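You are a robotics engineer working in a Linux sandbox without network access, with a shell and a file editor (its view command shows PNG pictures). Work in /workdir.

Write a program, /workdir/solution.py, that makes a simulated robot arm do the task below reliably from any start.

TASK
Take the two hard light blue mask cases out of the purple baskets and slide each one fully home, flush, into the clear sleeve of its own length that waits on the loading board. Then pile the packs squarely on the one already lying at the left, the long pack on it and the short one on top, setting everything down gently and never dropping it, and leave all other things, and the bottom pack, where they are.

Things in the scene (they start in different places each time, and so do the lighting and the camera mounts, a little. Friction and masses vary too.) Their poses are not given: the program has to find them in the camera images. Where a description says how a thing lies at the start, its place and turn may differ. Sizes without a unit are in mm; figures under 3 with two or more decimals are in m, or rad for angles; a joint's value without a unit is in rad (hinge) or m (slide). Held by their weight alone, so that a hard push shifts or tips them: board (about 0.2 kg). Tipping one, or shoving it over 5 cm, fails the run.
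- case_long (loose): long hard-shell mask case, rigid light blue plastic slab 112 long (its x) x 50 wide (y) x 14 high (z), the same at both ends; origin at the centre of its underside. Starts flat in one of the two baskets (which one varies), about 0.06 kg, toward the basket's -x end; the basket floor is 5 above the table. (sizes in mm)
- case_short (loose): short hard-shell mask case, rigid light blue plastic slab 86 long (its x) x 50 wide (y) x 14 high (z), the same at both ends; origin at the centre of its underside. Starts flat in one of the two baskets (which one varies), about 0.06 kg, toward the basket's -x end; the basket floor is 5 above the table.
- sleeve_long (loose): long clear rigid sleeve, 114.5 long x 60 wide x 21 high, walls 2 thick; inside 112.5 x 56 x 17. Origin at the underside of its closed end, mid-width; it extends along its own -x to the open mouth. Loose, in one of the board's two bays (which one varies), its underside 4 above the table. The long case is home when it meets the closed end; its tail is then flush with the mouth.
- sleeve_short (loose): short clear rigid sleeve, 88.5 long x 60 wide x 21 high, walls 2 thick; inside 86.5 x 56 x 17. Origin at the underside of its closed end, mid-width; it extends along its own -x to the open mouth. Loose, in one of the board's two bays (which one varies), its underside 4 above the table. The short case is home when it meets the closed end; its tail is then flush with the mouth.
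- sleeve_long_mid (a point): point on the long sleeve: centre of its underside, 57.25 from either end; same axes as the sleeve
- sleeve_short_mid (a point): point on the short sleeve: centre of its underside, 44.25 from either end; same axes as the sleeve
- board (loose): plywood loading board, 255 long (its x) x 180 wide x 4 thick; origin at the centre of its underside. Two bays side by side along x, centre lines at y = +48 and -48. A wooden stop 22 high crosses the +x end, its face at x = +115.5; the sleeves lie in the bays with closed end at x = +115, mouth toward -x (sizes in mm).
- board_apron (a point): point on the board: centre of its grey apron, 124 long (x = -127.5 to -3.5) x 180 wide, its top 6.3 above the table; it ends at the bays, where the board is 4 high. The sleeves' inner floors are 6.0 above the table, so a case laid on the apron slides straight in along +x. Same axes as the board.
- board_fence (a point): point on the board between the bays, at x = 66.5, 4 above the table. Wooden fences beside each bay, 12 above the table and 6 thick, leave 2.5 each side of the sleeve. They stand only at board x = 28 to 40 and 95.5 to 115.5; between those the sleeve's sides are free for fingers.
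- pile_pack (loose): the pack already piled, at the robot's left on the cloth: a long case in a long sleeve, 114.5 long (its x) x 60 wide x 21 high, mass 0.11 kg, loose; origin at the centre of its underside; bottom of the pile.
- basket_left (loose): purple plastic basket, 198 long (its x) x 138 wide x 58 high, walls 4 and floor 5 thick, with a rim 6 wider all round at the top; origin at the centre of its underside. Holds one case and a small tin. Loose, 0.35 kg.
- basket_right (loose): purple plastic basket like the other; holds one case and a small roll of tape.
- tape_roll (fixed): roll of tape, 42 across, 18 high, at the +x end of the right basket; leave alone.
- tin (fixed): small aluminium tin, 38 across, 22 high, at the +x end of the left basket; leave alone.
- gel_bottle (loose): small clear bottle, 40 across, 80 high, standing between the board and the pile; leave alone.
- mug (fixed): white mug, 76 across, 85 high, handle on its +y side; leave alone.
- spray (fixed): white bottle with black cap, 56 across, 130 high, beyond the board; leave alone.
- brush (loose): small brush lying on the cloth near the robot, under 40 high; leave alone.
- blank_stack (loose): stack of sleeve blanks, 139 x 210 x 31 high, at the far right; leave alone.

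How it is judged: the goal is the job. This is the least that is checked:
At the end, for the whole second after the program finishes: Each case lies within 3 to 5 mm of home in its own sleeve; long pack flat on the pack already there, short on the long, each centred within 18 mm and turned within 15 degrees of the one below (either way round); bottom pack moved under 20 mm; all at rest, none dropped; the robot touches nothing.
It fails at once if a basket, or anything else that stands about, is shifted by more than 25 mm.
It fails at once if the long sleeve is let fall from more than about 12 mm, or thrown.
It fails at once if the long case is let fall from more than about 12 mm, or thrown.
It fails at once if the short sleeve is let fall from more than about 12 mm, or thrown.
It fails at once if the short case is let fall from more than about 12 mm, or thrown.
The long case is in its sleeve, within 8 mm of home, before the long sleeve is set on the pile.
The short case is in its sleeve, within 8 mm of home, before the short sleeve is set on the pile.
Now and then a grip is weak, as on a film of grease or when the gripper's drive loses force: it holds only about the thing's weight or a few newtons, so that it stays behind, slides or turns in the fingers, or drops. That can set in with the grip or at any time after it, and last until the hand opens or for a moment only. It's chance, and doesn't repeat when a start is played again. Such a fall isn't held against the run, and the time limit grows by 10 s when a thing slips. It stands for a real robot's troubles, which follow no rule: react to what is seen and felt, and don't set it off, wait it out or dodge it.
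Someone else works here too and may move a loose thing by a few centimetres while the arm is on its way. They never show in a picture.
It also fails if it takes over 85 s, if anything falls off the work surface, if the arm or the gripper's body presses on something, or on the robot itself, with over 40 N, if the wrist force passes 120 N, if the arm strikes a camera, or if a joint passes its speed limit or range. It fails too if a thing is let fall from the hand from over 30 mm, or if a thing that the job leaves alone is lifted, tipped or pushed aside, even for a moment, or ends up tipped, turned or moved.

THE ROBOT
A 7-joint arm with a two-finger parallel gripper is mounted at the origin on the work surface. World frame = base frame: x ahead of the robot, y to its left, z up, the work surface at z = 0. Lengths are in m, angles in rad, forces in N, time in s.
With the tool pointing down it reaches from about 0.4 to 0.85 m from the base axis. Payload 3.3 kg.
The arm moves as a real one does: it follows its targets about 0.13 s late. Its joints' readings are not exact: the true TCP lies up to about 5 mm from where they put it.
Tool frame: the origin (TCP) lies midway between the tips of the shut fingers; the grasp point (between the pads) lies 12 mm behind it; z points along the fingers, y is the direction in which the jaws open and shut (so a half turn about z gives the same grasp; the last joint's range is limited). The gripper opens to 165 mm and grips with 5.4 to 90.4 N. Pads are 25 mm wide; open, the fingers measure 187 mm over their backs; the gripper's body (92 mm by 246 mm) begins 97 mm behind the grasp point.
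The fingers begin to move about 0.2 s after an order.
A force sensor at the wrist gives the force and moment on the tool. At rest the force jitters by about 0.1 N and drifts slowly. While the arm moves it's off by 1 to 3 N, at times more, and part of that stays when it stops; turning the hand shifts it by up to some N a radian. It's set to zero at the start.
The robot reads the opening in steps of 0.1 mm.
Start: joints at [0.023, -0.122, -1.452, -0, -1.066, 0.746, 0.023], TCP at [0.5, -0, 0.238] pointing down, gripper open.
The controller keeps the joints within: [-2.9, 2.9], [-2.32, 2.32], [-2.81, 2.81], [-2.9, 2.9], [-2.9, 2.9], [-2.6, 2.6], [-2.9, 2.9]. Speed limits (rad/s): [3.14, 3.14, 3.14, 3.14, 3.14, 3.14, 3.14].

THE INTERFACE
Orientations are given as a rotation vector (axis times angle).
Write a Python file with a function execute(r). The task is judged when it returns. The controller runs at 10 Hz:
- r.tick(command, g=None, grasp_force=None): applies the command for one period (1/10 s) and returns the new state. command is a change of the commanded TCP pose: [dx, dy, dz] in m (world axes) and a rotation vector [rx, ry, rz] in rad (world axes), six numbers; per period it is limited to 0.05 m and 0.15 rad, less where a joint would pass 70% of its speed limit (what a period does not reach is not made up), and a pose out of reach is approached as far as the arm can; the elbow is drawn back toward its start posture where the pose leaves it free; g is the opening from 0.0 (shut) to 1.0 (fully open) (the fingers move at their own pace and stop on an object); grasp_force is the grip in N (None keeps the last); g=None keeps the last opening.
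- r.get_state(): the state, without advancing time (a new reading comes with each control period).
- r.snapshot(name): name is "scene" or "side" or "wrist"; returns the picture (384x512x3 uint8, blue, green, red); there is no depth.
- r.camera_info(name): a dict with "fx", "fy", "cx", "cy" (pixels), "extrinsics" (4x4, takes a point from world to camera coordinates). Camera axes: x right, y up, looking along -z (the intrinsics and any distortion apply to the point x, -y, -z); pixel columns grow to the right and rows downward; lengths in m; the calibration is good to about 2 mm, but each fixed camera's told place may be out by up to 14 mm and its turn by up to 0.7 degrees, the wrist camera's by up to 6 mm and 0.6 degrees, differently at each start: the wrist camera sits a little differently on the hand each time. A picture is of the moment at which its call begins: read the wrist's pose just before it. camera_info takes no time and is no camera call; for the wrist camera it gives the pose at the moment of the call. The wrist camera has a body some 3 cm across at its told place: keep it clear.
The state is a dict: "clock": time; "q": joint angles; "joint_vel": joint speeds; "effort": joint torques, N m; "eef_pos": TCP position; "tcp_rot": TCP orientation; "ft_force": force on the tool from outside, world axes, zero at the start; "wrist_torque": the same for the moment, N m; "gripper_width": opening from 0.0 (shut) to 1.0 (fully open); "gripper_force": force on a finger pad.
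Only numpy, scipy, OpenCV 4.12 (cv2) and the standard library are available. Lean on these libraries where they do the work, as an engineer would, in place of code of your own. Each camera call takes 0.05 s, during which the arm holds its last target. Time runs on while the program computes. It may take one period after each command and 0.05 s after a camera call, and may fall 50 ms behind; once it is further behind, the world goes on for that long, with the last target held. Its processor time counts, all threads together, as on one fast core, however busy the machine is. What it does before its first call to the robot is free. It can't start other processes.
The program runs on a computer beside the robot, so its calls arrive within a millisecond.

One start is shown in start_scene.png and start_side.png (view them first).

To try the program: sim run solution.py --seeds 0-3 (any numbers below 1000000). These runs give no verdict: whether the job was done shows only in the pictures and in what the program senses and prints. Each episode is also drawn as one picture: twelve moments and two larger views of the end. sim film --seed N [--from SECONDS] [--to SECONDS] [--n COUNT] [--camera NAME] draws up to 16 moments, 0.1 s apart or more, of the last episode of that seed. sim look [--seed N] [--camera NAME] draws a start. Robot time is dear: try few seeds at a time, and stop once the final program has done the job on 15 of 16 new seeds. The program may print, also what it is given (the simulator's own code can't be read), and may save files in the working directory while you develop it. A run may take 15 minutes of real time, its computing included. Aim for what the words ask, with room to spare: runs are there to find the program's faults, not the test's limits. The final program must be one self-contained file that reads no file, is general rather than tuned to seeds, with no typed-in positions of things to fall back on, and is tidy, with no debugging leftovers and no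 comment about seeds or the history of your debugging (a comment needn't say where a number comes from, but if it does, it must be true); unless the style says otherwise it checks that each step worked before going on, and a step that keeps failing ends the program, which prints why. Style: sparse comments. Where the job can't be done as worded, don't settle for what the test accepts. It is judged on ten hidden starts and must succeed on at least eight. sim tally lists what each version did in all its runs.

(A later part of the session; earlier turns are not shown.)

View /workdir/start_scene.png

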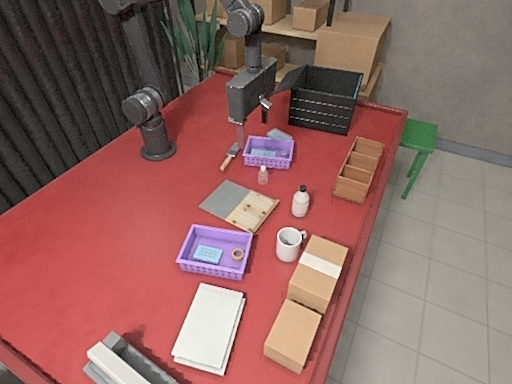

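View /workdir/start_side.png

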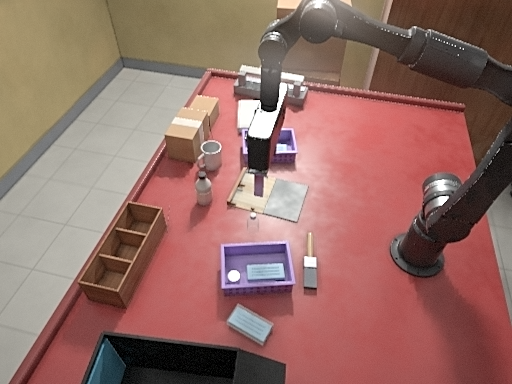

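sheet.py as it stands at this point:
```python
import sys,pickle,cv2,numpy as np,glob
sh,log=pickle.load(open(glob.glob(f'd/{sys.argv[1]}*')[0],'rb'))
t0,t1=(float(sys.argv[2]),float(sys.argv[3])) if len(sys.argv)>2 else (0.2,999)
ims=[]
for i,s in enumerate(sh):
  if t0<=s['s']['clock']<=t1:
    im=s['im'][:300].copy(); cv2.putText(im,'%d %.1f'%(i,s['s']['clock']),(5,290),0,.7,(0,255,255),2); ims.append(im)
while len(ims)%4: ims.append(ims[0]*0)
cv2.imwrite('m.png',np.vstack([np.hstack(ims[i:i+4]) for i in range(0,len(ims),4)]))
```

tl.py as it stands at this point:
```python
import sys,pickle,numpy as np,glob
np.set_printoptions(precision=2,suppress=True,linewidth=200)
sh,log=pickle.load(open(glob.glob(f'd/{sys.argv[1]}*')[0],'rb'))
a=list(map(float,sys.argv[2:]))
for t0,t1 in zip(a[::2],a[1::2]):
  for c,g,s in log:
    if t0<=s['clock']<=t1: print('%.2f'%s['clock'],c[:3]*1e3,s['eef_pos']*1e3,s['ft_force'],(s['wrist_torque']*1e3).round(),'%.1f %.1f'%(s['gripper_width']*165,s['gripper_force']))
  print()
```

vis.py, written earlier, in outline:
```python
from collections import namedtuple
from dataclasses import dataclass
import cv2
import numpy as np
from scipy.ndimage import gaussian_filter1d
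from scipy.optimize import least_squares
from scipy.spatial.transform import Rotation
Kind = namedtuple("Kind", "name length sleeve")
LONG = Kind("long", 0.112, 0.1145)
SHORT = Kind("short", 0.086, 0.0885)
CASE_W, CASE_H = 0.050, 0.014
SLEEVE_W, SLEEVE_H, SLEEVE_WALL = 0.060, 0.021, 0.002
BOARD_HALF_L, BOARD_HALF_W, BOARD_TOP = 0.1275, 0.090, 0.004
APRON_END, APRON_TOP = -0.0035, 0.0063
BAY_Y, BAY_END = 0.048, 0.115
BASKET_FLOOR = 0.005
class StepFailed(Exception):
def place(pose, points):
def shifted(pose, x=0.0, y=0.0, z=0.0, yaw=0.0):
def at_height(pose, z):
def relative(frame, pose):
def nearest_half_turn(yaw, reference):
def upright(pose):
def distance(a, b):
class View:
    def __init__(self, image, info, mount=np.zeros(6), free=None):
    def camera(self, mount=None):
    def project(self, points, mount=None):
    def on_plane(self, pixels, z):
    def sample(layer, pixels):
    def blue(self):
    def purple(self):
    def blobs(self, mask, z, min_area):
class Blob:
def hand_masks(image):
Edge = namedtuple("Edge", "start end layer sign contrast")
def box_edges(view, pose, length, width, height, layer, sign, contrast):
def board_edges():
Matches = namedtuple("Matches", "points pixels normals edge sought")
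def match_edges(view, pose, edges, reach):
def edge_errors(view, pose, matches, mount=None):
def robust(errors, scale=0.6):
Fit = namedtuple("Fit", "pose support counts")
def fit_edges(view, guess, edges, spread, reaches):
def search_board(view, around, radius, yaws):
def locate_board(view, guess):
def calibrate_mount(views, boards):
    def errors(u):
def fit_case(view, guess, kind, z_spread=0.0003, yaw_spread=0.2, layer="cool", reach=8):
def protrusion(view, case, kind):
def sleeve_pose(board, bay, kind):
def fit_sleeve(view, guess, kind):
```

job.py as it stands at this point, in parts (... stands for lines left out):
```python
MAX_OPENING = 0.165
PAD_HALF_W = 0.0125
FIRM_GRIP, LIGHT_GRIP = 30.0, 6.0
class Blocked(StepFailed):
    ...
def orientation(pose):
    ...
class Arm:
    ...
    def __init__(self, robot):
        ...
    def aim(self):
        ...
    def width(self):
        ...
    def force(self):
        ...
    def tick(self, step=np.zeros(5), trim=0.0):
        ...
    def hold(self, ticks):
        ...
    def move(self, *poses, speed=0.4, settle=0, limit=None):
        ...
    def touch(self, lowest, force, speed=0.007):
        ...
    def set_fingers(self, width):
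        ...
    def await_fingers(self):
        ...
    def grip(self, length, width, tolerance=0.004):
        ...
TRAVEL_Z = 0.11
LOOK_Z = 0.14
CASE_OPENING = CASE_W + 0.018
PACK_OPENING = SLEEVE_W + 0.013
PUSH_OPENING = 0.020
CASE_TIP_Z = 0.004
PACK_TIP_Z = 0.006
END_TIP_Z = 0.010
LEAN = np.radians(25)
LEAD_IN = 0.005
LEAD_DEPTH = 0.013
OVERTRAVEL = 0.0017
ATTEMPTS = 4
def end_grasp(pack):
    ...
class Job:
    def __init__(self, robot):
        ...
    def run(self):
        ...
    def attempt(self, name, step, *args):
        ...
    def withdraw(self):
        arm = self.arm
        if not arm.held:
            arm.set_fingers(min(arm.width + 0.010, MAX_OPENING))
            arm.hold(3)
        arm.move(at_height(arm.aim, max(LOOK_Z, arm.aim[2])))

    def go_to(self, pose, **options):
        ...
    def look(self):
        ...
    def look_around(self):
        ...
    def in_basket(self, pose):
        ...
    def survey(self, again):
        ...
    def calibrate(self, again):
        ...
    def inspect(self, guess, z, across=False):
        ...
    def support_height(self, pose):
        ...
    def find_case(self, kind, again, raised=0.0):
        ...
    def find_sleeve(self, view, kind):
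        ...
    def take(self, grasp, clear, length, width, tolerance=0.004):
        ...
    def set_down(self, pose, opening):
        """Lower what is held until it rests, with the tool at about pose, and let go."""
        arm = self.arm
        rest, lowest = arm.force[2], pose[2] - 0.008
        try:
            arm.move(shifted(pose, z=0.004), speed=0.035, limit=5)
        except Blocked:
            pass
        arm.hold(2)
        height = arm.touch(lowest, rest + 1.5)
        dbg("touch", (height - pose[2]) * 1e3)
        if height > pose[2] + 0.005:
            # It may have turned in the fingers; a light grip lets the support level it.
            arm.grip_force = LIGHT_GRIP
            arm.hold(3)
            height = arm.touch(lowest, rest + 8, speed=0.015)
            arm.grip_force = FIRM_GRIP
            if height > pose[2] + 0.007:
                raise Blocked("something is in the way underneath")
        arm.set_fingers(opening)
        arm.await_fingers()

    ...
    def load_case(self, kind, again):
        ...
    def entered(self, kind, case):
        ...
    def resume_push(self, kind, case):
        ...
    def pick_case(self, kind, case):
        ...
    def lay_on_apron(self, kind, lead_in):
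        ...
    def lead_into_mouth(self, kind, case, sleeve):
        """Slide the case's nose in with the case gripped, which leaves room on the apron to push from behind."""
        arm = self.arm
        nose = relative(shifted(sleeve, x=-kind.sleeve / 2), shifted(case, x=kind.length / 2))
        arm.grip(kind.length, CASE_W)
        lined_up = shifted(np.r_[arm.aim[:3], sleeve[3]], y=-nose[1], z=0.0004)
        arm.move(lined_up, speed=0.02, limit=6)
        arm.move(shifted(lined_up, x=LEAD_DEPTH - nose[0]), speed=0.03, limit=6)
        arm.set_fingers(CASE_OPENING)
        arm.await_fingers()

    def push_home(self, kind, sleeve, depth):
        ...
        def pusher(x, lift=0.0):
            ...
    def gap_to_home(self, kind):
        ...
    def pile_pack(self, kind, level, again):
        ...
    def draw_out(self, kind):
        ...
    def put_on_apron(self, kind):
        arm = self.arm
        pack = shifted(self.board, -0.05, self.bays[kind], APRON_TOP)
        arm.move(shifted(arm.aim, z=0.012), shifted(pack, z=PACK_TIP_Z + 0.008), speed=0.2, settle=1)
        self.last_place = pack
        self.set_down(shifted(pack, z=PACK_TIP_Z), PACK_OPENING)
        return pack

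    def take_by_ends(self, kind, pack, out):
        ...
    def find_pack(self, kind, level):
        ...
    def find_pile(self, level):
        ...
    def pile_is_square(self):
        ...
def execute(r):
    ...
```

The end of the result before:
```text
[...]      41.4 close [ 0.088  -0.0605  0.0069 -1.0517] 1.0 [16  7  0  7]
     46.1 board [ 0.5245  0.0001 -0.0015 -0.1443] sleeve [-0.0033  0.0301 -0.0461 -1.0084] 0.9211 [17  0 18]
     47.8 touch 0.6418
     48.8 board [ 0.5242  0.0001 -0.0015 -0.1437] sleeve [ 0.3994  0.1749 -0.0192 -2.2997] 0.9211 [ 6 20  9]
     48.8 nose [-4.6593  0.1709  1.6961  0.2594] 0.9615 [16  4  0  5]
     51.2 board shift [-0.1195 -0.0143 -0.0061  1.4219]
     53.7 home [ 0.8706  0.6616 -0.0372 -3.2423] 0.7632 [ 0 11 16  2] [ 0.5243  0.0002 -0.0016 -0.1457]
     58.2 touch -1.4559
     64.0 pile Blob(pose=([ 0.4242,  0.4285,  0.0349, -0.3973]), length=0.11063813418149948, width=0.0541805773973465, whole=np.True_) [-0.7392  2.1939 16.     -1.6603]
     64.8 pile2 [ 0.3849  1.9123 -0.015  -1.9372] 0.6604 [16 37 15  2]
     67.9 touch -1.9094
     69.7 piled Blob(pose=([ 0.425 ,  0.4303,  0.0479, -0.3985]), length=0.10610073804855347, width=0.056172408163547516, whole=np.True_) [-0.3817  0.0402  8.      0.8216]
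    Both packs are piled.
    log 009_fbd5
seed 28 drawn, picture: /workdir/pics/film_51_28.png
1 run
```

```bash
cd /workdir; python3 sheet.py 009 30 70; python3 tl.py 009 16 18 25 29.3 34.5 36.5; sim film --seed 28 --from 24 --to 37 --n 12 --camera side
```

View /workdir/pics/film_51_28.png

View /workdir/m.png

```text
16.02 [0. 0. 0.] [437.11 -33.82   8.45] [ 0.33 -0.06 -0.22] [ 8. 15.  2.] 68.1 0.0
16.12 [0. 0. 0.] [437.08 -33.69   8.43] [0.18 0.1  0.14] [22. 11. -0.] 68.1 0.0
16.22 [0. 0. 0.] [437.03 -33.7    8.38] [0.52 0.55 0.15] [-180.   80.  -10.] 51.6 0.8
16.32 [0. 0. 0.] [437.02 -33.71   8.36] [ 0.31 -0.03  0.46] [26. -2.  1.] 49.6 30.0
16.42 [0. 0. 0.] [436.96 -33.89   8.37] [0.13 0.24 0.38] [39.  8. -1.] 49.6 30.0
16.52 [ 0.02 -0.37  0.36] [436.9  -34.17   8.35] [ 0.34  0.07 -0.13] [13. 21.  2.] 49.6 30.0
16.62 [ 2.97 -0.59 -0.04] [436.82 -34.56   8.35] [-0.18  0.02  0.19] [21. 35. -2.] 49.6 30.0
16.72 [ 3.   -0.48  0.07] [437.67 -35.02   8.35] [-1.54 -0.38  3.28] [ 51. 241.  -1.] 49.6 30.0
16.82 [ 3.46 -0.44  0.1 ] [441.1  -35.55   8.34] [0.16 0.21 1.72] [ -5. 112.   0.] 49.6 30.0
16.92 [ 3.29 -0.4   0.1 ] [444.83 -36.     8.42] [0.34 0.25 0.2 ] [-3. 52.  1.] 49.6 30.0
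17.02 [ 3.   -0.38  0.08] [448.27 -36.56   8.39] [-0.2   0.14 -0.26] [15. 25.  1.] 49.6 30.0
17.12 [ 2.82 -0.33  0.09] [451.57 -37.05   8.59] [-0.01  0.2  -0.46] [ 1. 17. -2.] 49.6 30.0
17.22 [0. 0. 0.] [454.48 -37.46   8.78] [ 0.29  0.18 -0.41] [-3. -3.  4.] 49.6 30.0
17.32 [0. 0. 0.] [455.93 -37.62   8.9 ] [ 0.18  0.06 -0.65] [  9. -12.  -1.] 49.6 30.0
17.42 [0. 0. 0.] [455.58 -37.6    9.13] [ 0.01 -0.23 -0.02] [ 9. -2.  3.] 63.4 0.0
17.52 [0. 0. 0.] [455.2  -37.59   9.19] [-0.19 -0.36  0.06] [11.  7.  6.] 67.5 0.0
17.62 [-6.3   0.86  0.  ] [455.22 -37.67   9.37] [ 0.41 -0.09  0.07] [16. -7.  8.] 67.9 0.0
17.72 [-12.6    1.72   0.  ] [453.37 -37.78  10.22] [1.32 0.16 0.46] [   4. -156.    4.] 68.1 0.0
17.82 [-12.6    1.72   0.  ] [440.87 -37.41   9.8 ] [ 0.58 -0.93 -0.2 ] [13. 12. -8.] 68.1 0.0
17.92 [-12.6    1.72   0.  ] [426.62 -35.78   9.72] [0.48 0.18 0.3 ] [11.  5.  1.] 68.1 0.0

25.02 [ 0.23  0.2  -0.7 ] [467.38 -40.63  13.86] [ 0.17 -0.03 -0.41] [ 6. 17. -1.] 59.7 30.0
25.12 [-0.01  0.38 -0.7 ] [467.73 -40.81  13.22] [-0.2  -0.22 -0.52] [12. 20.  4.] 59.7 30.0
25.22 [-0.13  0.44 -0.7 ] [467.79 -40.85  12.4 ] [ 0.11 -0.02 -0.9 ] [11. 20.  7.] 59.7 30.0
25.32 [-0.15  0.45 -0.7 ] [467.76 -40.71  11.56] [ 0.21 -0.44 -0.66] [18.  4.  3.] 59.7 30.0
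25.42 [-0.14  0.4  -0.7 ] [467.49 -40.35  10.68] [-0.36 -0.56 -1.03] [15. 13.  3.] 59.7 30.0
25.52 [-0.04  0.28 -0.7 ] [467.28 -39.76   9.83] [-0.03 -0.35 -0.71] [19.  9.  6.] 59.7 30.0
25.62 [ 0.03  0.07 -0.7 ] [467.21 -39.23   9.06] [-0.08 -0.61 -0.72] [24. 13.  4.] 59.7 30.0
25.72 [ 0.05 -0.11 -0.7 ] [467.34 -39.12   8.85] [-0.84 -0.58  5.14] [136. 278.  16.] 59.7 30.0
25.82 [0.   0.   1.47] [467.44 -39.08   8.8 ] [-1.27 -0.34  6.49] [178. 337.  23.] 59.7 30.0
25.92 [0. 0. 0.] [467.42 -39.09   8.8 ] [-1.15 -0.42  6.29] [196. 330.  22.] 59.7 30.0
26.02 [0. 0. 0.] [467.44 -39.08   8.81] [-1.24 -0.43  6.38] [193. 324.  21.] 59.7 30.0
26.12 [0. 0. 0.] [467.57 -39.08   8.55] [ 0.08 -0.29 -0.18] [16. -1.  1.] 70.3 0.0
26.22 [0. 0. 0.] [467.32 -39.02   8.49] [-0.2  -0.48  0.37] [15. 16.  1.] 72.7 0.0
26.32 [0.   0.   7.46] [467.31 -38.93   8.62] [ 0.14 -0.47 -1.04] [ 10. -15.   5.] 73.0 0.0
26.42 [ 0.    0.   14.91] [465.93 -38.66  13.11] [ 0.86 -0.85 -1.72] [12. -2.  2.] 73.0 0.0
26.52 [0.   0.   7.46] [465.6  -38.58  25.09] [-0.51 -0.91  0.48] [13.  7.  5.] 73.0 0.0
26.62 [0.   0.03 0.  ] [467.81 -38.67  34.82] [-0.16 -0.41  1.87] [ 9. -4.  3.] 73.0 0.0
26.72 [0.02 0.11 0.  ] [468.67 -38.61  38.67] [ 0.5  -0.02  1.13] [ 3.  4. -2.] 73.0 0.0
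26.82 [0.03 0.18 0.  ] [468.97 -38.48  40.44] [-0.38  0.4  -0.03] [  1.  -1. -10.] 89.3 0.0
26.92 [0.03 0.21 0.  ] [468.08 -37.35  40.63] [-0.23 -0.78  0.57] [ 11.  52. -11.] 114.6 0.0
27.02 [0.03 0.21 0.  ] [467.53 -35.65  40.64] [ 0.06  0.2  -0.  ] [ 14. 123.  -3.] 126.8 0.0
27.12 [0.03 0.21 0.  ] [467.36 -35.47  40.65] [-0.27 -0.36 -0.54] [-12. 158.  -1.] 128.3 0.0
27.22 [0.03 0.21 0.  ] [467.24 -35.17  40.64] [ 0.61 -0.36  0.7 ] [-53. 214.  -1.] 128.5 0.0
27.32 [0.03 0.21 0.  ] [467.14 -34.9   40.6 ] [-0.42 -0.46  0.89] [-94. 243.  12.] 128.5 0.0
27.42 [0.03 0.21 0.  ] [467.05 -34.7   40.55] [-0.02 -0.59 -0.06] [-148.  260.   17.] 128.5 0.0
27.52 [0.03 0.21 0.  ] [467.44 -34.98  40.55] [ 1.64  0.06 -0.95] [-180.  251.    5.] 128.5 0.0
27.62 [0.03 0.21 0.  ] [467.37 -36.5   40.51] [ 0.18 -0.38  0.55] [-299.  223.  -15.] 128.5 0.0
27.72 [0.03 0.21 0.  ] [465.86 -36.39  39.1 ] [-0.92 -0.32 -0.6 ] [-353.  318.    5.] 128.5 0.0
27.82 [0.03 0.21 0.  ] [465.99 -36.44  39.01] [-0.36 -0.48  0.02] [-410.  278.    1.] 128.5 0.0
27.92 [0.03 0.21 0.  ] [466.45 -36.99  39.11] [-1.46 -0.53  0.55] [-484.  244.   -3.] 128.5 0.0
28.02 [0.03 0.18 0.  ] [467.99 -37.67  38.99] [ 0.69 -0.72  0.57] [-609.  121.  -33.] 128.5 0.0
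28.12 [0.02 0.11 0.  ] [468.48 -37.92  38.92] [ 0.33 -1.19  0.31] [-627.  137.    2.] 128.5 0.0
28.22 [0.   0.03 0.  ] [468.64 -37.97  38.71] [-0.01 -0.4   0.26] [-671.  100.   -2.] 128.5 0.0
28.32 [ 0.  0. -4.] [468.79 -37.74  38.29] [ 0.26 -0.52  0.62] [-663.   73.  -10.] 128.5 0.0
28.42 [0. 0. 0.] [468.   -36.63  36.18] [-0.49 -0.16  0.01] [-668.  116.    5.] 128.5 0.0
28.52 [0. 0. 0.] [467.73 -36.05  35.11] [-0.07 -0.07 -0.2 ] [-661.   89.   -4.] 128.5 0.0
28.62 [ 0.02 -0.19 -3.44] [467.73 -35.79  34.59] [ 0.01 -0.14  0.48] [-652.   70.  -14.] 128.5 0.0
28.72 [ 0.02 -0.28 -3.26] [467.63 -35.64  32.92] [-0.05  0.54 -0.05] [-650.  108.    9.] 128.5 0.0
28.82 [ 0.06 -0.33 -3.6 ] [468.75 -36.36  30.4 ] [0.75 0.62 0.92] [-666.   70.  -10.] 128.5 0.0
28.92 [-0.33 -0.08 -3.94] [468.66 -36.71  26.47] [-0.21 -0.12  0.75] [-666.   94.    3.] 128.5 0.0
29.02 [-0.3   0.04 -3.79] [468.   -36.69  22.13] [ 0.2  -0.29  0.32] [-667.   98.   -0.] 128.5 0.0
29.12 [-0.07  0.03 -3.49] [467.46 -36.59  18.  ] [-0.22 -0.23  0.06] [-659.  103.    3.] 128.5 0.0
29.22 [0. 0. 0.] [467.04 -36.46  14.62] [-0.04 -0.4  -0.46] [-680.  104.    6.] 128.5 0.0

34.52 [0. 0. 0.] [424.63 428.72  33.7 ] [-0.26 -0.67 -1.21] [-747.  305.    3.] 113.9 30.0
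34.62 [0. 0. 0.] [424.42 428.83  32.59] [-0.23 -0.47 -0.94] [-725.  304.   10.] 113.9 30.0
34.72 [ 0.27  0.04 -0.7 ] [424.66 429.13  32.61] [-0.21 -0.36 -0.36] [-707.  294.   11.] 113.9 30.0
34.82 [ 0.19 -0.06 -0.7 ] [424.83 429.23  32.17] [ 0.11 -0.26 -0.88] [-709.  292.    9.] 113.9 30.0
34.92 [ 0.13 -0.1  -0.7 ] [424.87 429.21  31.44] [-0.2  -0.41 -0.98] [-711.  297.    6.] 113.9 30.0
35.02 [ 0.11 -0.09 -0.7 ] [424.85 429.18  30.67] [-0.2  -0.24 -1.11] [-713.  297.    0.] 113.9 30.0
35.12 [ 0.12 -0.08 -0.7 ] [424.87 429.16  29.93] [-0.51 -0.1  -0.62] [-724.  296.   -8.] 113.9 30.0
35.22 [ 0.11 -0.07 -0.7 ] [424.86 429.15  29.19] [-0.34 -0.23 -0.36] [-720.  300.   -0.] 113.9 30.0
35.32 [ 0.12 -0.07 -0.7 ] [424.95 429.21  28.55] [-0.1   0.05 -0.73] [-722.  293.   -8.] 113.9 30.0
35.42 [ 0.08 -0.09 -0.7 ] [424.92 429.19  27.81] [-0.24 -0.14 -0.85] [-718.  291.   -7.] 113.9 30.0
35.52 [ 0.09 -0.08 -0.7 ] [425.02 429.15  27.13] [-0.35 -0.3  -0.89] [-710.  302.    1.] 113.9 30.0
35.62 [ 0.06 -0.07 -0.7 ] [425.25 429.02  26.52] [-0.68 -0.1   1.13] [-648.  338.   34.] 113.9 30.0
35.72 [0.   0.   1.18] [425.7  429.26  26.59] [-0.52 -0.21  1.07] [-617.  313.   15.] 113.9 30.0
35.82 [0. 0. 0.] [425.69 429.25  26.57] [-0.6  -0.28  0.96] [-632.  285.    8.] 113.9 30.0
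35.92 [0. 0. 0.] [425.66 429.24  26.54] [-0.49 -0.19  1.07] [-624.  282.   12.] 113.9 30.0
36.02 [0. 0. 0.] [425.8  429.1   26.53] [-0.21  0.12  0.17] [-617.  235.  -13.] 122.7 0.0
36.12 [0.   0.   6.91] [425.25 428.65  26.4 ] [-0.17 -0.25 -0.6 ] [-649.  274.    3.] 124.2 0.0
36.22 [ 0.    0.   20.72] [423.35 427.02  30.28] [-0.15 -1.57 -2.95] [-752.  354.   27.] 124.5 0.0
36.32 [ 0.    0.   27.63] [424.01 426.93  47.68] [ 0.37 -0.63 -1.82] [-703.  301.    5.] 124.5 0.0
36.42 [-0.78 -1.88 21.9 ] [426.34 427.83  74.09] [ 0.25 -0.53  1.29] [-576.  212.   -4.] 124.5 0.0

picture: /workdir/pics/part_3_28.png
```

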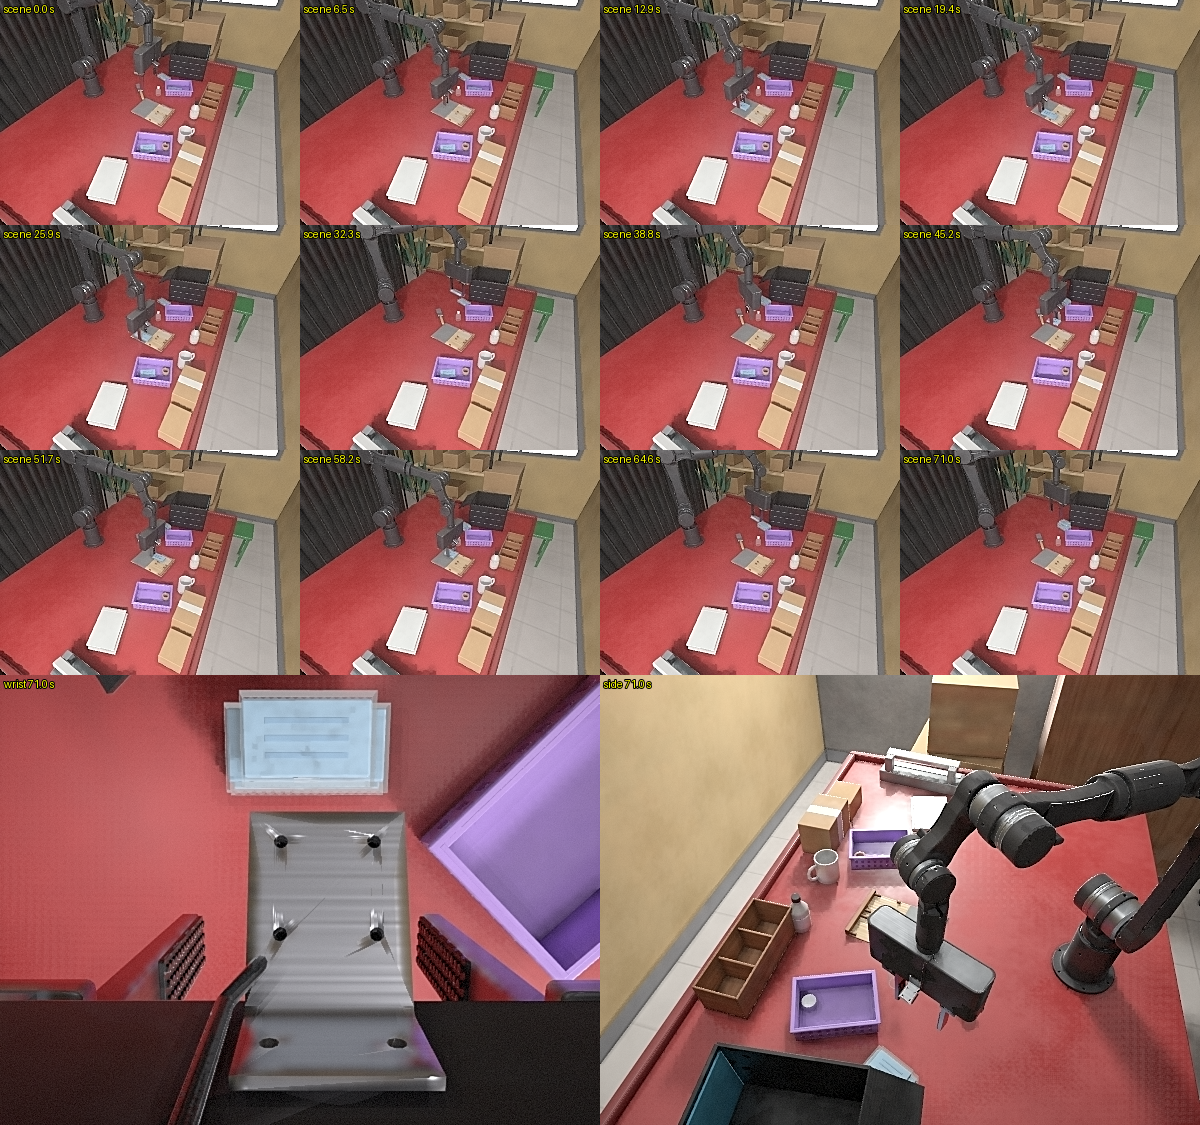

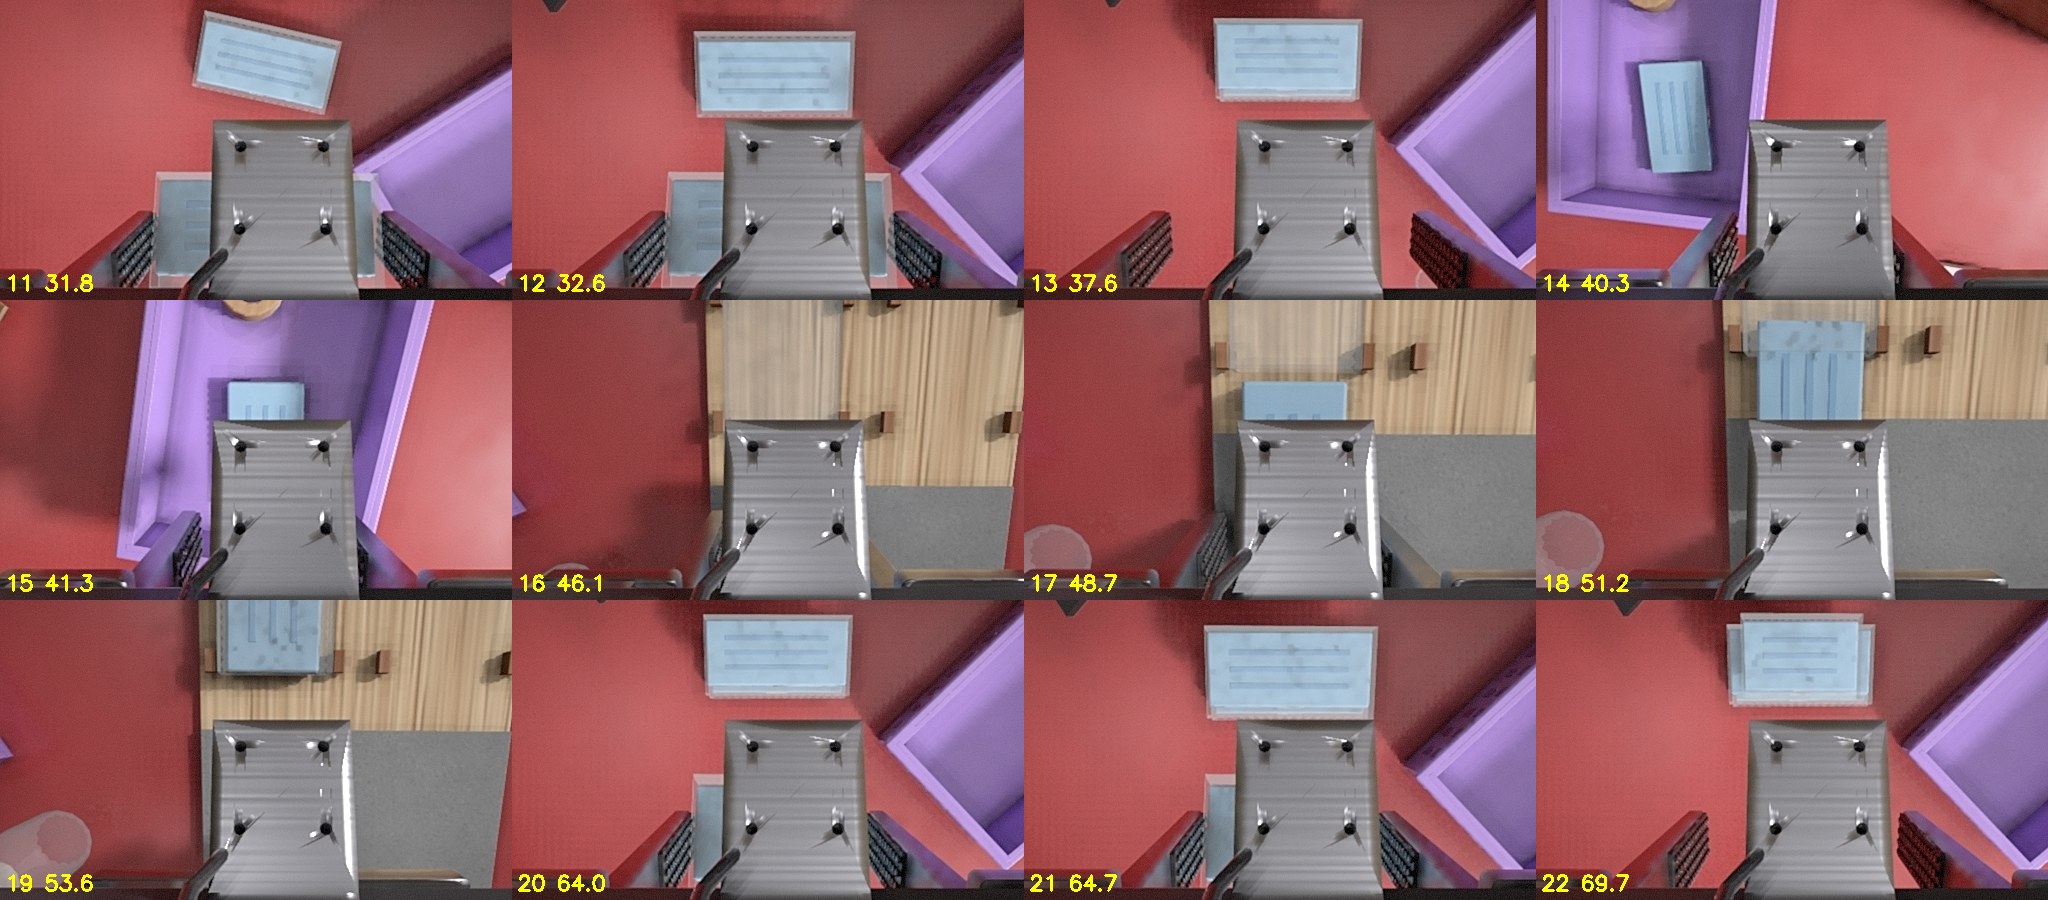

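```bash
cd /workdir; cat > ed.py <<'E'
s=open('job.py').read()
def sub(a,b):
    global s
    assert s.count(a)==1,(s.count(a),a)
    s=s.replace(a,b)
def between(a,b,new):
    global s
    i=s.index(a);j=s.index(b,i); s=s[:i]+new+s[j:]
def save(): open('job.py','w').write(s)
E
python3 - <<'E'
from ed import *
sub("-0.05, self.bays[kind], APRON_TOP","-0.051, 0.3 * self.bays[kind], APRON_TOP")
sub('''        arm.move(lined_up, speed=0.02, limit=6)
        arm.move(shifted(lined_up, x=LEAD_DEPTH - nose[0]), speed=0.03, limit=6)
        arm.set_fingers(CASE_OPENING)
''','''        try:
            arm.move(lined_up, speed=0.02, limit=7)
            arm.move(shifted(lined_up, x=LEAD_DEPTH - nose[0]), speed=0.03, limit=7)
        finally:
            arm.set_fingers(CASE_OPENING)
''')
sub("height > pose[2] + 0.005","height > pose[2] + 0.003")
sub("height > pose[2] + 0.007","height > pose[2] + 0.008")
sub("shifted(pose, z=0.004), speed=0.035","shifted(pose, z=0.003), speed=0.04")
sub("min(arm.width + 0.010, MAX_OPENING)","min(max(arm.width + 0.010, arm.opening), MAX_OPENING)")
save()
E
cat > t6.py <<'E'
exec(open('t3.py').read().split('ims=[]')[0])
A=[]
for seed,k in S:
  o=pickle.load(open(f'st/{k}.pk','rb')); j=Job(F(o)); j.survey(False)
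  sd=View(o[1]['im'],o[1]['ci']); im=sd.image.copy()
  c=max(j.sightings,key=lambda t:t.pose[1]).pose
  for p in (c,shifted(j.board,.07,.048)):
    P=place(at_height(p,.122),[(a,b,0) for a,b in((-.046,-.123),(.046,-.123),(.046,.123),(-.046,.123))])
    cv2.polylines(im,[sd.project(P).astype('i4')],True,(0,255,0))
  im=im[120:370,130:360].copy(); cv2.putText(im,seed,(5,20),0,.7,(0,255,255),2);A.append(im)
g=lambda L,n:np.vstack([np.hstack(L[i:i+n]) for i in range(0,len(L),n)])
cv2.imwrite('m.png',g(A,8))
E
python3 t6.py; cat vis.py job.py tail.py > dev.py; sim run dev.py --seeds 21-24 | cut -c1-200 | grep -v -e ' board \[' -e ' case Blob'
```

View /workdir/m.png

```text
seed 21: ran (72.15 s, 0.05 s of it while the program computed)
  peaks (forces smoothed over 0.04 s; joint_speed as a share of its limit): {'wrist_N': 7.85, 'joint_speed': 0.62}
  printed:
      6.1 mount [-0.2119 -2.7471 -0.8494  2.0722  4.683   0.8136] table -0.002 [ 0.5535 -0.059  -0.002  -0.1249] 0.048
      8.8 close [1.1794 0.2951 0.0141 4.7279] 1.0 [16 13  0 13]
     14.7 touch 0.5276
     15.5 nose [-4.8323 -0.3497  2.3442  0.1143] 1.0 [16  5  0  5]
     18.1 board shift [-0.269   0.0934 -0.0042  0.2615]
     21.0 home [ 0.3762  1.65   -0.041  -5.6075] 0.85 [ 0 12 16  6] [ 0.5539 -0.0592 -0.0015 -0.1263]
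     25.3 touch -1.4228
     31.6 pile Blob(pose=([ 0.3092,  0.3894,  0.014 , -0.6325]), length=0.10943412035703659, width=0.04858262836933136, whole=np.True_) [10.734  -4.7561 14.0338 16.9603]
     32.3 pile2 [-0.223  -0.2104 -0.1216  0.6864] 0.8113 [16 34  0 36]
    32.2 s, piling the long pack: the pile has moved
     33.4 pile Blob(pose=([ 0.3091,  0.3892,  0.014 , -0.6341]), length=0.10943273454904556, width=0.04815613478422165, whole=np.True_) [-0.0005 -0.2714 -5.     -1.5671]
     34.1 pile2 [-0.1075  0.0557 -0.1251  1.442 ] 0.9057 [16 36  8 36]
     37.1 touch -2.4805
     39.0 piled Blob(pose=([ 0.3091,  0.3929,  0.027 , -0.6324]), length=0.11255241930484772, width=0.05318663269281387, whole=np.True_) [-2.0483  2.9782  8.      0.2383]
     42.6 close [-0.1253 -0.237   0.0102 -5.3722] 1.0 [16  7  0  7]
     48.3 touch 0.9861
     49.2 nose [-4.8577  0.5412  2.2652 -2.1012] 1.0 [16  5  0  5]
     51.7 board shift [-0.0704  0.0741 -0.0176 -0.0274]
     54.1 home [ 0.6618 -1.3555 -0.0345  2.8397] 0.8 [ 0 12 16  4] [ 0.5535 -0.0589 -0.0019 -0.126 ]
     58.5 touch -1.4957
     64.7 pile Blob(pose=([ 0.3085,  0.3922,  0.035 , -0.6339]), length=0.11004520952701569, width=0.05238891392946243, whole=np.True_) [-2.1788  2.0066 16.     -1.2873]
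     65.5 pile2 [-0.1894  1.5064 -0.0273  4.3177] 0.5283 [16 37  1  2]
    65.4 s, piling the short pack: the pile has moved
     66.5 pile Blob(pose=([ 0.3084,  0.392 ,  0.035 , -0.6351]), length=0.10992605239152908, width=0.052741192281246185, whole=np.True_) [ 0.0991 -0.229  -5.     -1.1536]
     67.2 pile2 [-0.3295  1.7463 -0.0261  5.9744] 0.5189 [16 37  0  2]
    67.2 s, piling the short pack: the pile has moved
     68.3 pile Blob(pose=([ 0.3085,  0.3921,  0.035 , -0.6356]), length=0.10997641831636429, width=0.05276034399867058, whole=np.True_) [-0.0098  0.1942 -5.     -0.4999]
     69.0 pile2 [-0.3073  1.5203 -0.0259  6.6286] 0.5094 [16 37  0  1]
    69.0 s, piling the short pack: the pile has moved
     70.1 pile Blob(pose=([ 0.3085,  0.3921,  0.035 , -0.6357]), length=0.11011344939470291, width=0.052787896245718, whole=np.True_) [-0.004  -0.0382 -5.     -0.1596]
     70.8 pile2 [-0.2964  1.5833 -0.0277  7.0246] 0.5189 [16 37  0  2]
    70.8 s, piling the short pack: the pile has moved
    Stopped: piling the short pack failed 4 times
    log 012_9746
seed 22: ran (69.86 s, 0.11 s of it while the program computed)
  peaks (forces smoothed over 0.04 s; joint_speed as a share of its limit): {'wrist_N': 10.9, 'joint_speed': 0.54}
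  printed:
      6.3 mount [-1.5308  0.1564  3.2721  0.6032 -0.0666 -0.1606] table -0.0022 [ 0.4903 -0.0534 -0.0022  0.0589] 0.048
      8.9 close [ 1.1236 -0.8111  0.0233  6.1592] 1.0 [16 15  0 16]
     14.9 touch 0.4792
     15.7 nose [-4.6256 -0.5731  2.342   3.5121] 0.9 [16  4  0  7]
     18.4 board shift [ 0.0461  0.4245 -1.0944 -0.062 ]
     21.2 home [ 0.5563  1.2568 -0.0361  1.8901] 0.8409 [ 0 14 16  7] [ 0.4907 -0.0536 -0.0021  0.0587]
     25.4 touch -1.374
     31.5 pile Blob(pose=([0.4679, 0.4249, 0.0138, 0.0778]), length=0.11067342013120651, width=0.05067736282944679, whole=np.True_) [ 0.412   8.3211 13.8484 88.4249]
     32.2 pile2 [ 0.4584 -0.1123 -0.0196  0.4076] 0.9811 [15 37 15 37]
     35.1 touch -1.776
     37.1 piled Blob(pose=([0.4667, 0.4272, 0.0268, 0.0788]), length=0.1131591945886612, width=0.054026391357183456, whole=np.True_) [-1.4664  2.4728  8.      0.597 ]
     40.9 close [ 0.7171 -0.3968  0.0233 15.0142] 1.0 [16 10  0 10]
     46.7 touch 0.6923
     47.7 nose [-5.0437  1.4148  2.0869 -4.2042] 0.9762 [16 18  0  7]
     50.2 board shift [-0.1439  0.1192 -0.0341 -0.4042]
     52.7 home [ 0.4965  0.1983 -0.0362  1.4508] 0.7381 [ 0 13 15  3] [ 0.4902 -0.0534 -0.0018  0.059 ]
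     57.0 touch -1.4248
     63.0 pile Blob(pose=([0.4667, 0.426 , 0.0348, 0.077 ]), length=0.11063078790903091, width=0.05338717997074127, whole=np.True_) [-1.5625  1.3213 16.     -1.2177]
     63.8 pile2 [0.3014 0.8428 0.0013 4.1661] 0.8491 [14 27 13 36]
     66.7 touch -1.5024
     68.5 piled Blob(pose=([0.4665, 0.4275, 0.0478, 0.0816]), length=0.1058884859085083, width=0.054474975913763046, whole=np.True_) [-0.4006  0.6341  8.      0.4703]
    Both packs are piled.
    log 013_1d0d
seed 23: ran (39.22 s, 0.07 s of it while the program computed)
  peaks (forces smoothed over 0.04 s; joint_speed as a share of its limit): {'wrist_N': 10.62, 'joint_speed': 0.55}
  printed:
      6.2 mount [-0.981   0.2335 -3.0922  9.2915  2.2202  0.4551] table -0.0021 [ 0.5286 -0.0079 -0.0021 -0.1217] -0.048
      9.4 close [-0.8046 -0.065   0.0272 -4.9885] 1.0 [16 14  0 14]
     15.3 touch 0.9615
     16.1 nose [-4.7111  0.6874  2.4464 -3.7747] 1.0 [16  7  0  7]
     18.8 board shift [-0.0412 -0.026  -0.8393 -3.8303]
     21.6 home [ 0.1692 -1.8557 -0.0315 -0.9304] 0.7857 [ 0 13 15  5] [ 0.5287 -0.0076 -0.002  -0.12  ]
     25.8 touch -1.4067
     31.8 pile Blob(pose=([0.3381, 0.3935, 0.0139, 0.3315]), length=0.10902119427919388, width=0.048423364758491516, whole=np.True_) [  0.9211  -3.1951  13.9353 -10.1227]
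     32.5 pile2 [-0.4839 -0.3149 -0.1192 -1.2603] 0.8396 [16 36  0 37]
    32.5 s, piling the long pack: the pile has moved
     33.6 pile Blob(pose=([0.3379, 0.3937, 0.0139, 0.3275]), length=0.1091756820678711, width=0.047945063561201096, whole=np.True_) [-0.1176  0.2514 -5.     -3.9996]
     34.3 pile2 [-0.4198 -0.6034 -0.1197  4.3506] 0.8396 [16 36  0 37]
    34.3 s, piling the long pack: the pile has moved
     35.4 pile Blob(pose=([0.3379, 0.3936, 0.0139, 0.3285]), length=0.10912717878818512, width=0.04879610612988472, whole=np.True_) [-0.0599 -0.1008 -5.      0.9437]
     36.1 pile2 [-0.351  -0.4568 -0.1214  2.2899] 0.8396 [16 36  0 37]
    36.1 s, piling the long pack: the pile has moved
     37.2 pile Blob(pose=([0.3379, 0.3935, 0.0139, 0.3317]), length=0.10909353196620941, width=0.04887991398572922, whole=np.True_) [ 0.0048 -0.0854 -5.      3.2029]
     37.9 pile2 [-0.3381 -0.3653 -0.1216 -0.5871] 0.8396 [16 36  0 37]
    37.9 s, piling the long pack: the pile has moved
    Stopped: piling the long pack failed 4 times
    log 010_344a
seed 24: ran (52.26 s, 0.06 s of it while the program computed)
  peaks (forces smoothed over 0.04 s; joint_speed as a share of its limit): {'wrist_N': 10.58, 'joint_speed': 0.71}
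  printed:
      6.3 mount [ 2.7745 -5.724   1.7423 -0.5706 -6.1911 -0.6615] table -0.0021 [ 0.473  -0.1137 -0.0021  0.0123] -0.048
      9.3 close [ 0.3037 -0.7066  0.0257  9.6924] 0.4857 [16  7  0 11]
    9.3 s, loading the long case: the case has moved
     12.2 close [ 0.3596 -0.6232  0.0249  7.7232] 0.5429 [16 11  0 11]
     17.8 touch 0.6685
     18.6 nose [-5.0362  0.2649  1.9644 -4.304 ] 0.56 [16  7  0  5]
     21.4 board shift [ 0.1189  0.2858 -1.5009 -3.4737]
     24.2 home [ 0.7716  0.6461 -0.0313  8.725 ] 0.9737 [ 0 11 15 11] [ 0.4728 -0.1133 -0.0019  0.0128]
     28.4 touch -1.4239
     34.4 pile Blob(pose=([ 0.4218,  0.2131,  0.0139, -0.8986]), length=0.10988470166921616, width=0.047851793467998505, whole=np.True_) [-7.908  -7.1336 13.8837 13.1424]
     35.1 pile2 [ 0.0198 -0.1646 -0.0771 -4.4446] 0.9434 [16 37 13 34]
     38.2 touch -2.9041
     40.2 piled Blob(pose=([ 0.4214,  0.2147,  0.0269, -0.8997]), length=0.11245469748973846, width=0.051302000880241394, whole=np.True_) [-1.5284  0.8662  8.      3.3746]
     42.5 close [ 1.2116 -0.281   0.0011 16.018 ] 0.4839 [16  7  0  7]
    42.4 s, loading the short case: the case has moved
     45.3 close [ 1.3397 -0.3449  0.0014 17.7192] 0.4839 [16  7  0  7]
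    45.2 s, loading the short case: the case has moved
     48.1 close [ 1.3125 -0.4151  0.0027 16.72  ] 0.4839 [16  7  0  7]
    48.0 s, loading the short case: the case has moved
     51.0 close [ 1.246  -0.421   0.0002 16.6423] 0.4839 [16  7  0  7]
    50.9 s, loading the short case: the case has moved
    Stopped: loading the short case failed 4 times
    log 011_5347
seed 21 drawn, picture: /workdir/pics/film_55_21.png
seed 22 drawn, picture: /workdir/pics/film_55_22.png
seed 23 drawn, picture: /workdir/pics/film_55_23.png
seed 24 drawn, picture: /workdir/pics/film_55_24.png
4 run
```

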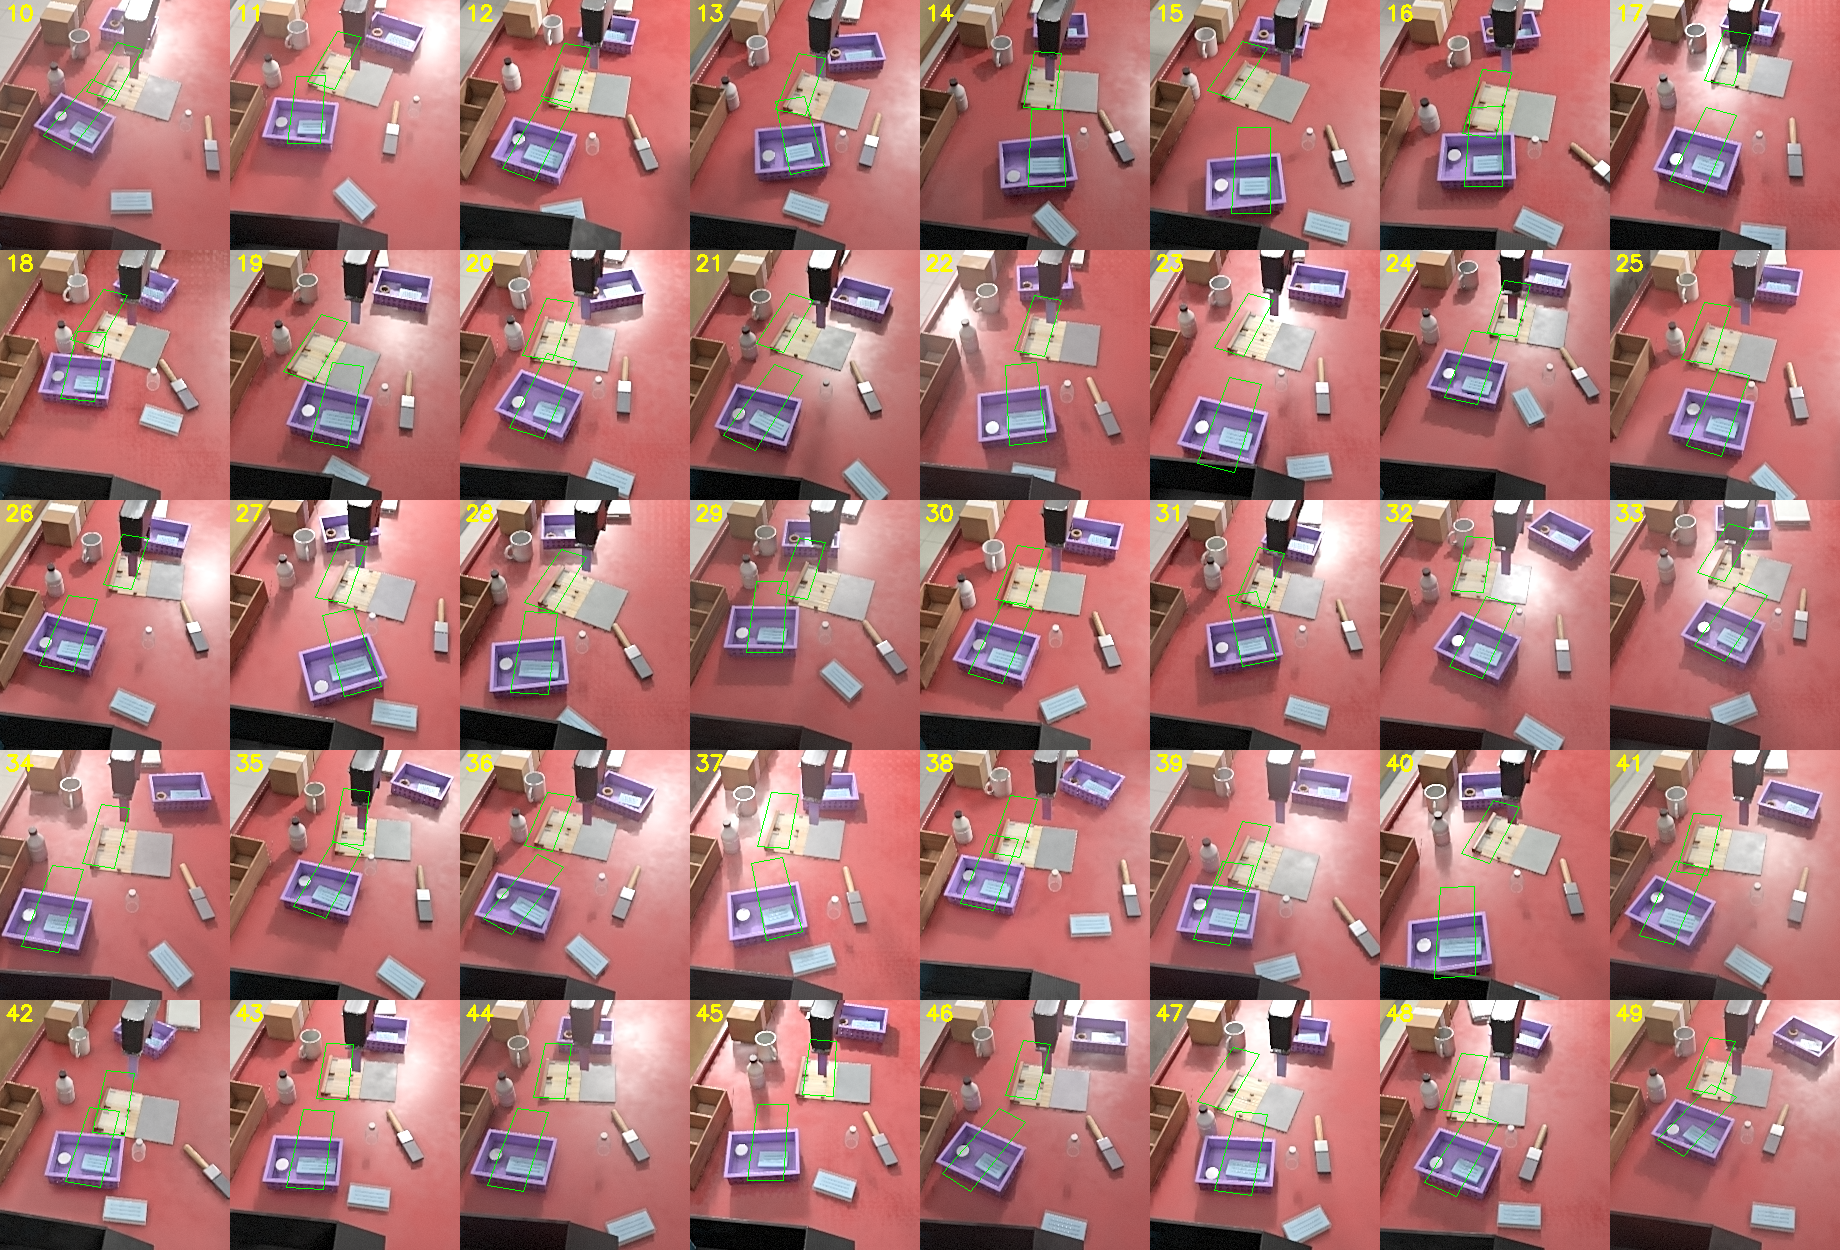

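```bash
cd /workdir; python3 - <<'E'
from vis import *
import pickle,glob
np.set_printoptions(precision=2,suppress=True,linewidth=200)
ims=[]
for k,t in (('011',42.4),('011',9.3),('010',32.5),('012',65.4)):
  sh,log=pickle.load(open(glob.glob(f'd/{k}*')[0],'rb'))
  s=min([x for x in sh if x['n']=='wrist'],key=lambda s:abs(s['s']['clock']-t)); m=hand_masks(sh[2]['im'])[1]
  v=View(s['im'],s['ci'])
  a=s['im'].copy(); cv2.drawContours(a,cv2.findContours(m,0,1)[0],-1,(0,255,0))
  c=cv2.cvtColor(np.clip(v.cool*600+170,0,255).astype('u1'),8)
  ims.append(cv2.resize(np.hstack([a[:230,110:420],c[:230,110:420]]),None,fx=1.6,fy=1.6,interpolation=2))
  if k=='010': print(v.cool[85,165:200],v.cool[85,320:355],sep='\n')
cv2.imwrite('m.png',np.vstack([np.hstack(ims[:2]),np.hstack(ims[2:])]))
E
```

View /workdir/m.png

```text
[-0.35 -0.34 -0.34 -0.35 -0.35 -0.35 -0.35 -0.35 -0.35 -0.35 -0.36 -0.36 -0.36 -0.36 -0.36 -0.36 -0.36 -0.37 -0.35 -0.35 -0.36 -0.35 -0.33 -0.27 -0.2  -0.14 -0.08 -0.02  0.02  0.04  0.06  0.06  0.07
  0.07  0.07]
[ 0.08  0.08  0.08  0.08  0.08  0.08  0.07  0.07  0.07  0.07  0.07  0.07  0.07  0.07  0.07  0.07  0.07  0.07  0.07  0.07  0.07  0.07  0.06  0.05  0.04  0.01 -0.02 -0.05 -0.08 -0.12 -0.18 -0.25 -0.28
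 -0.29 -0.29]
```

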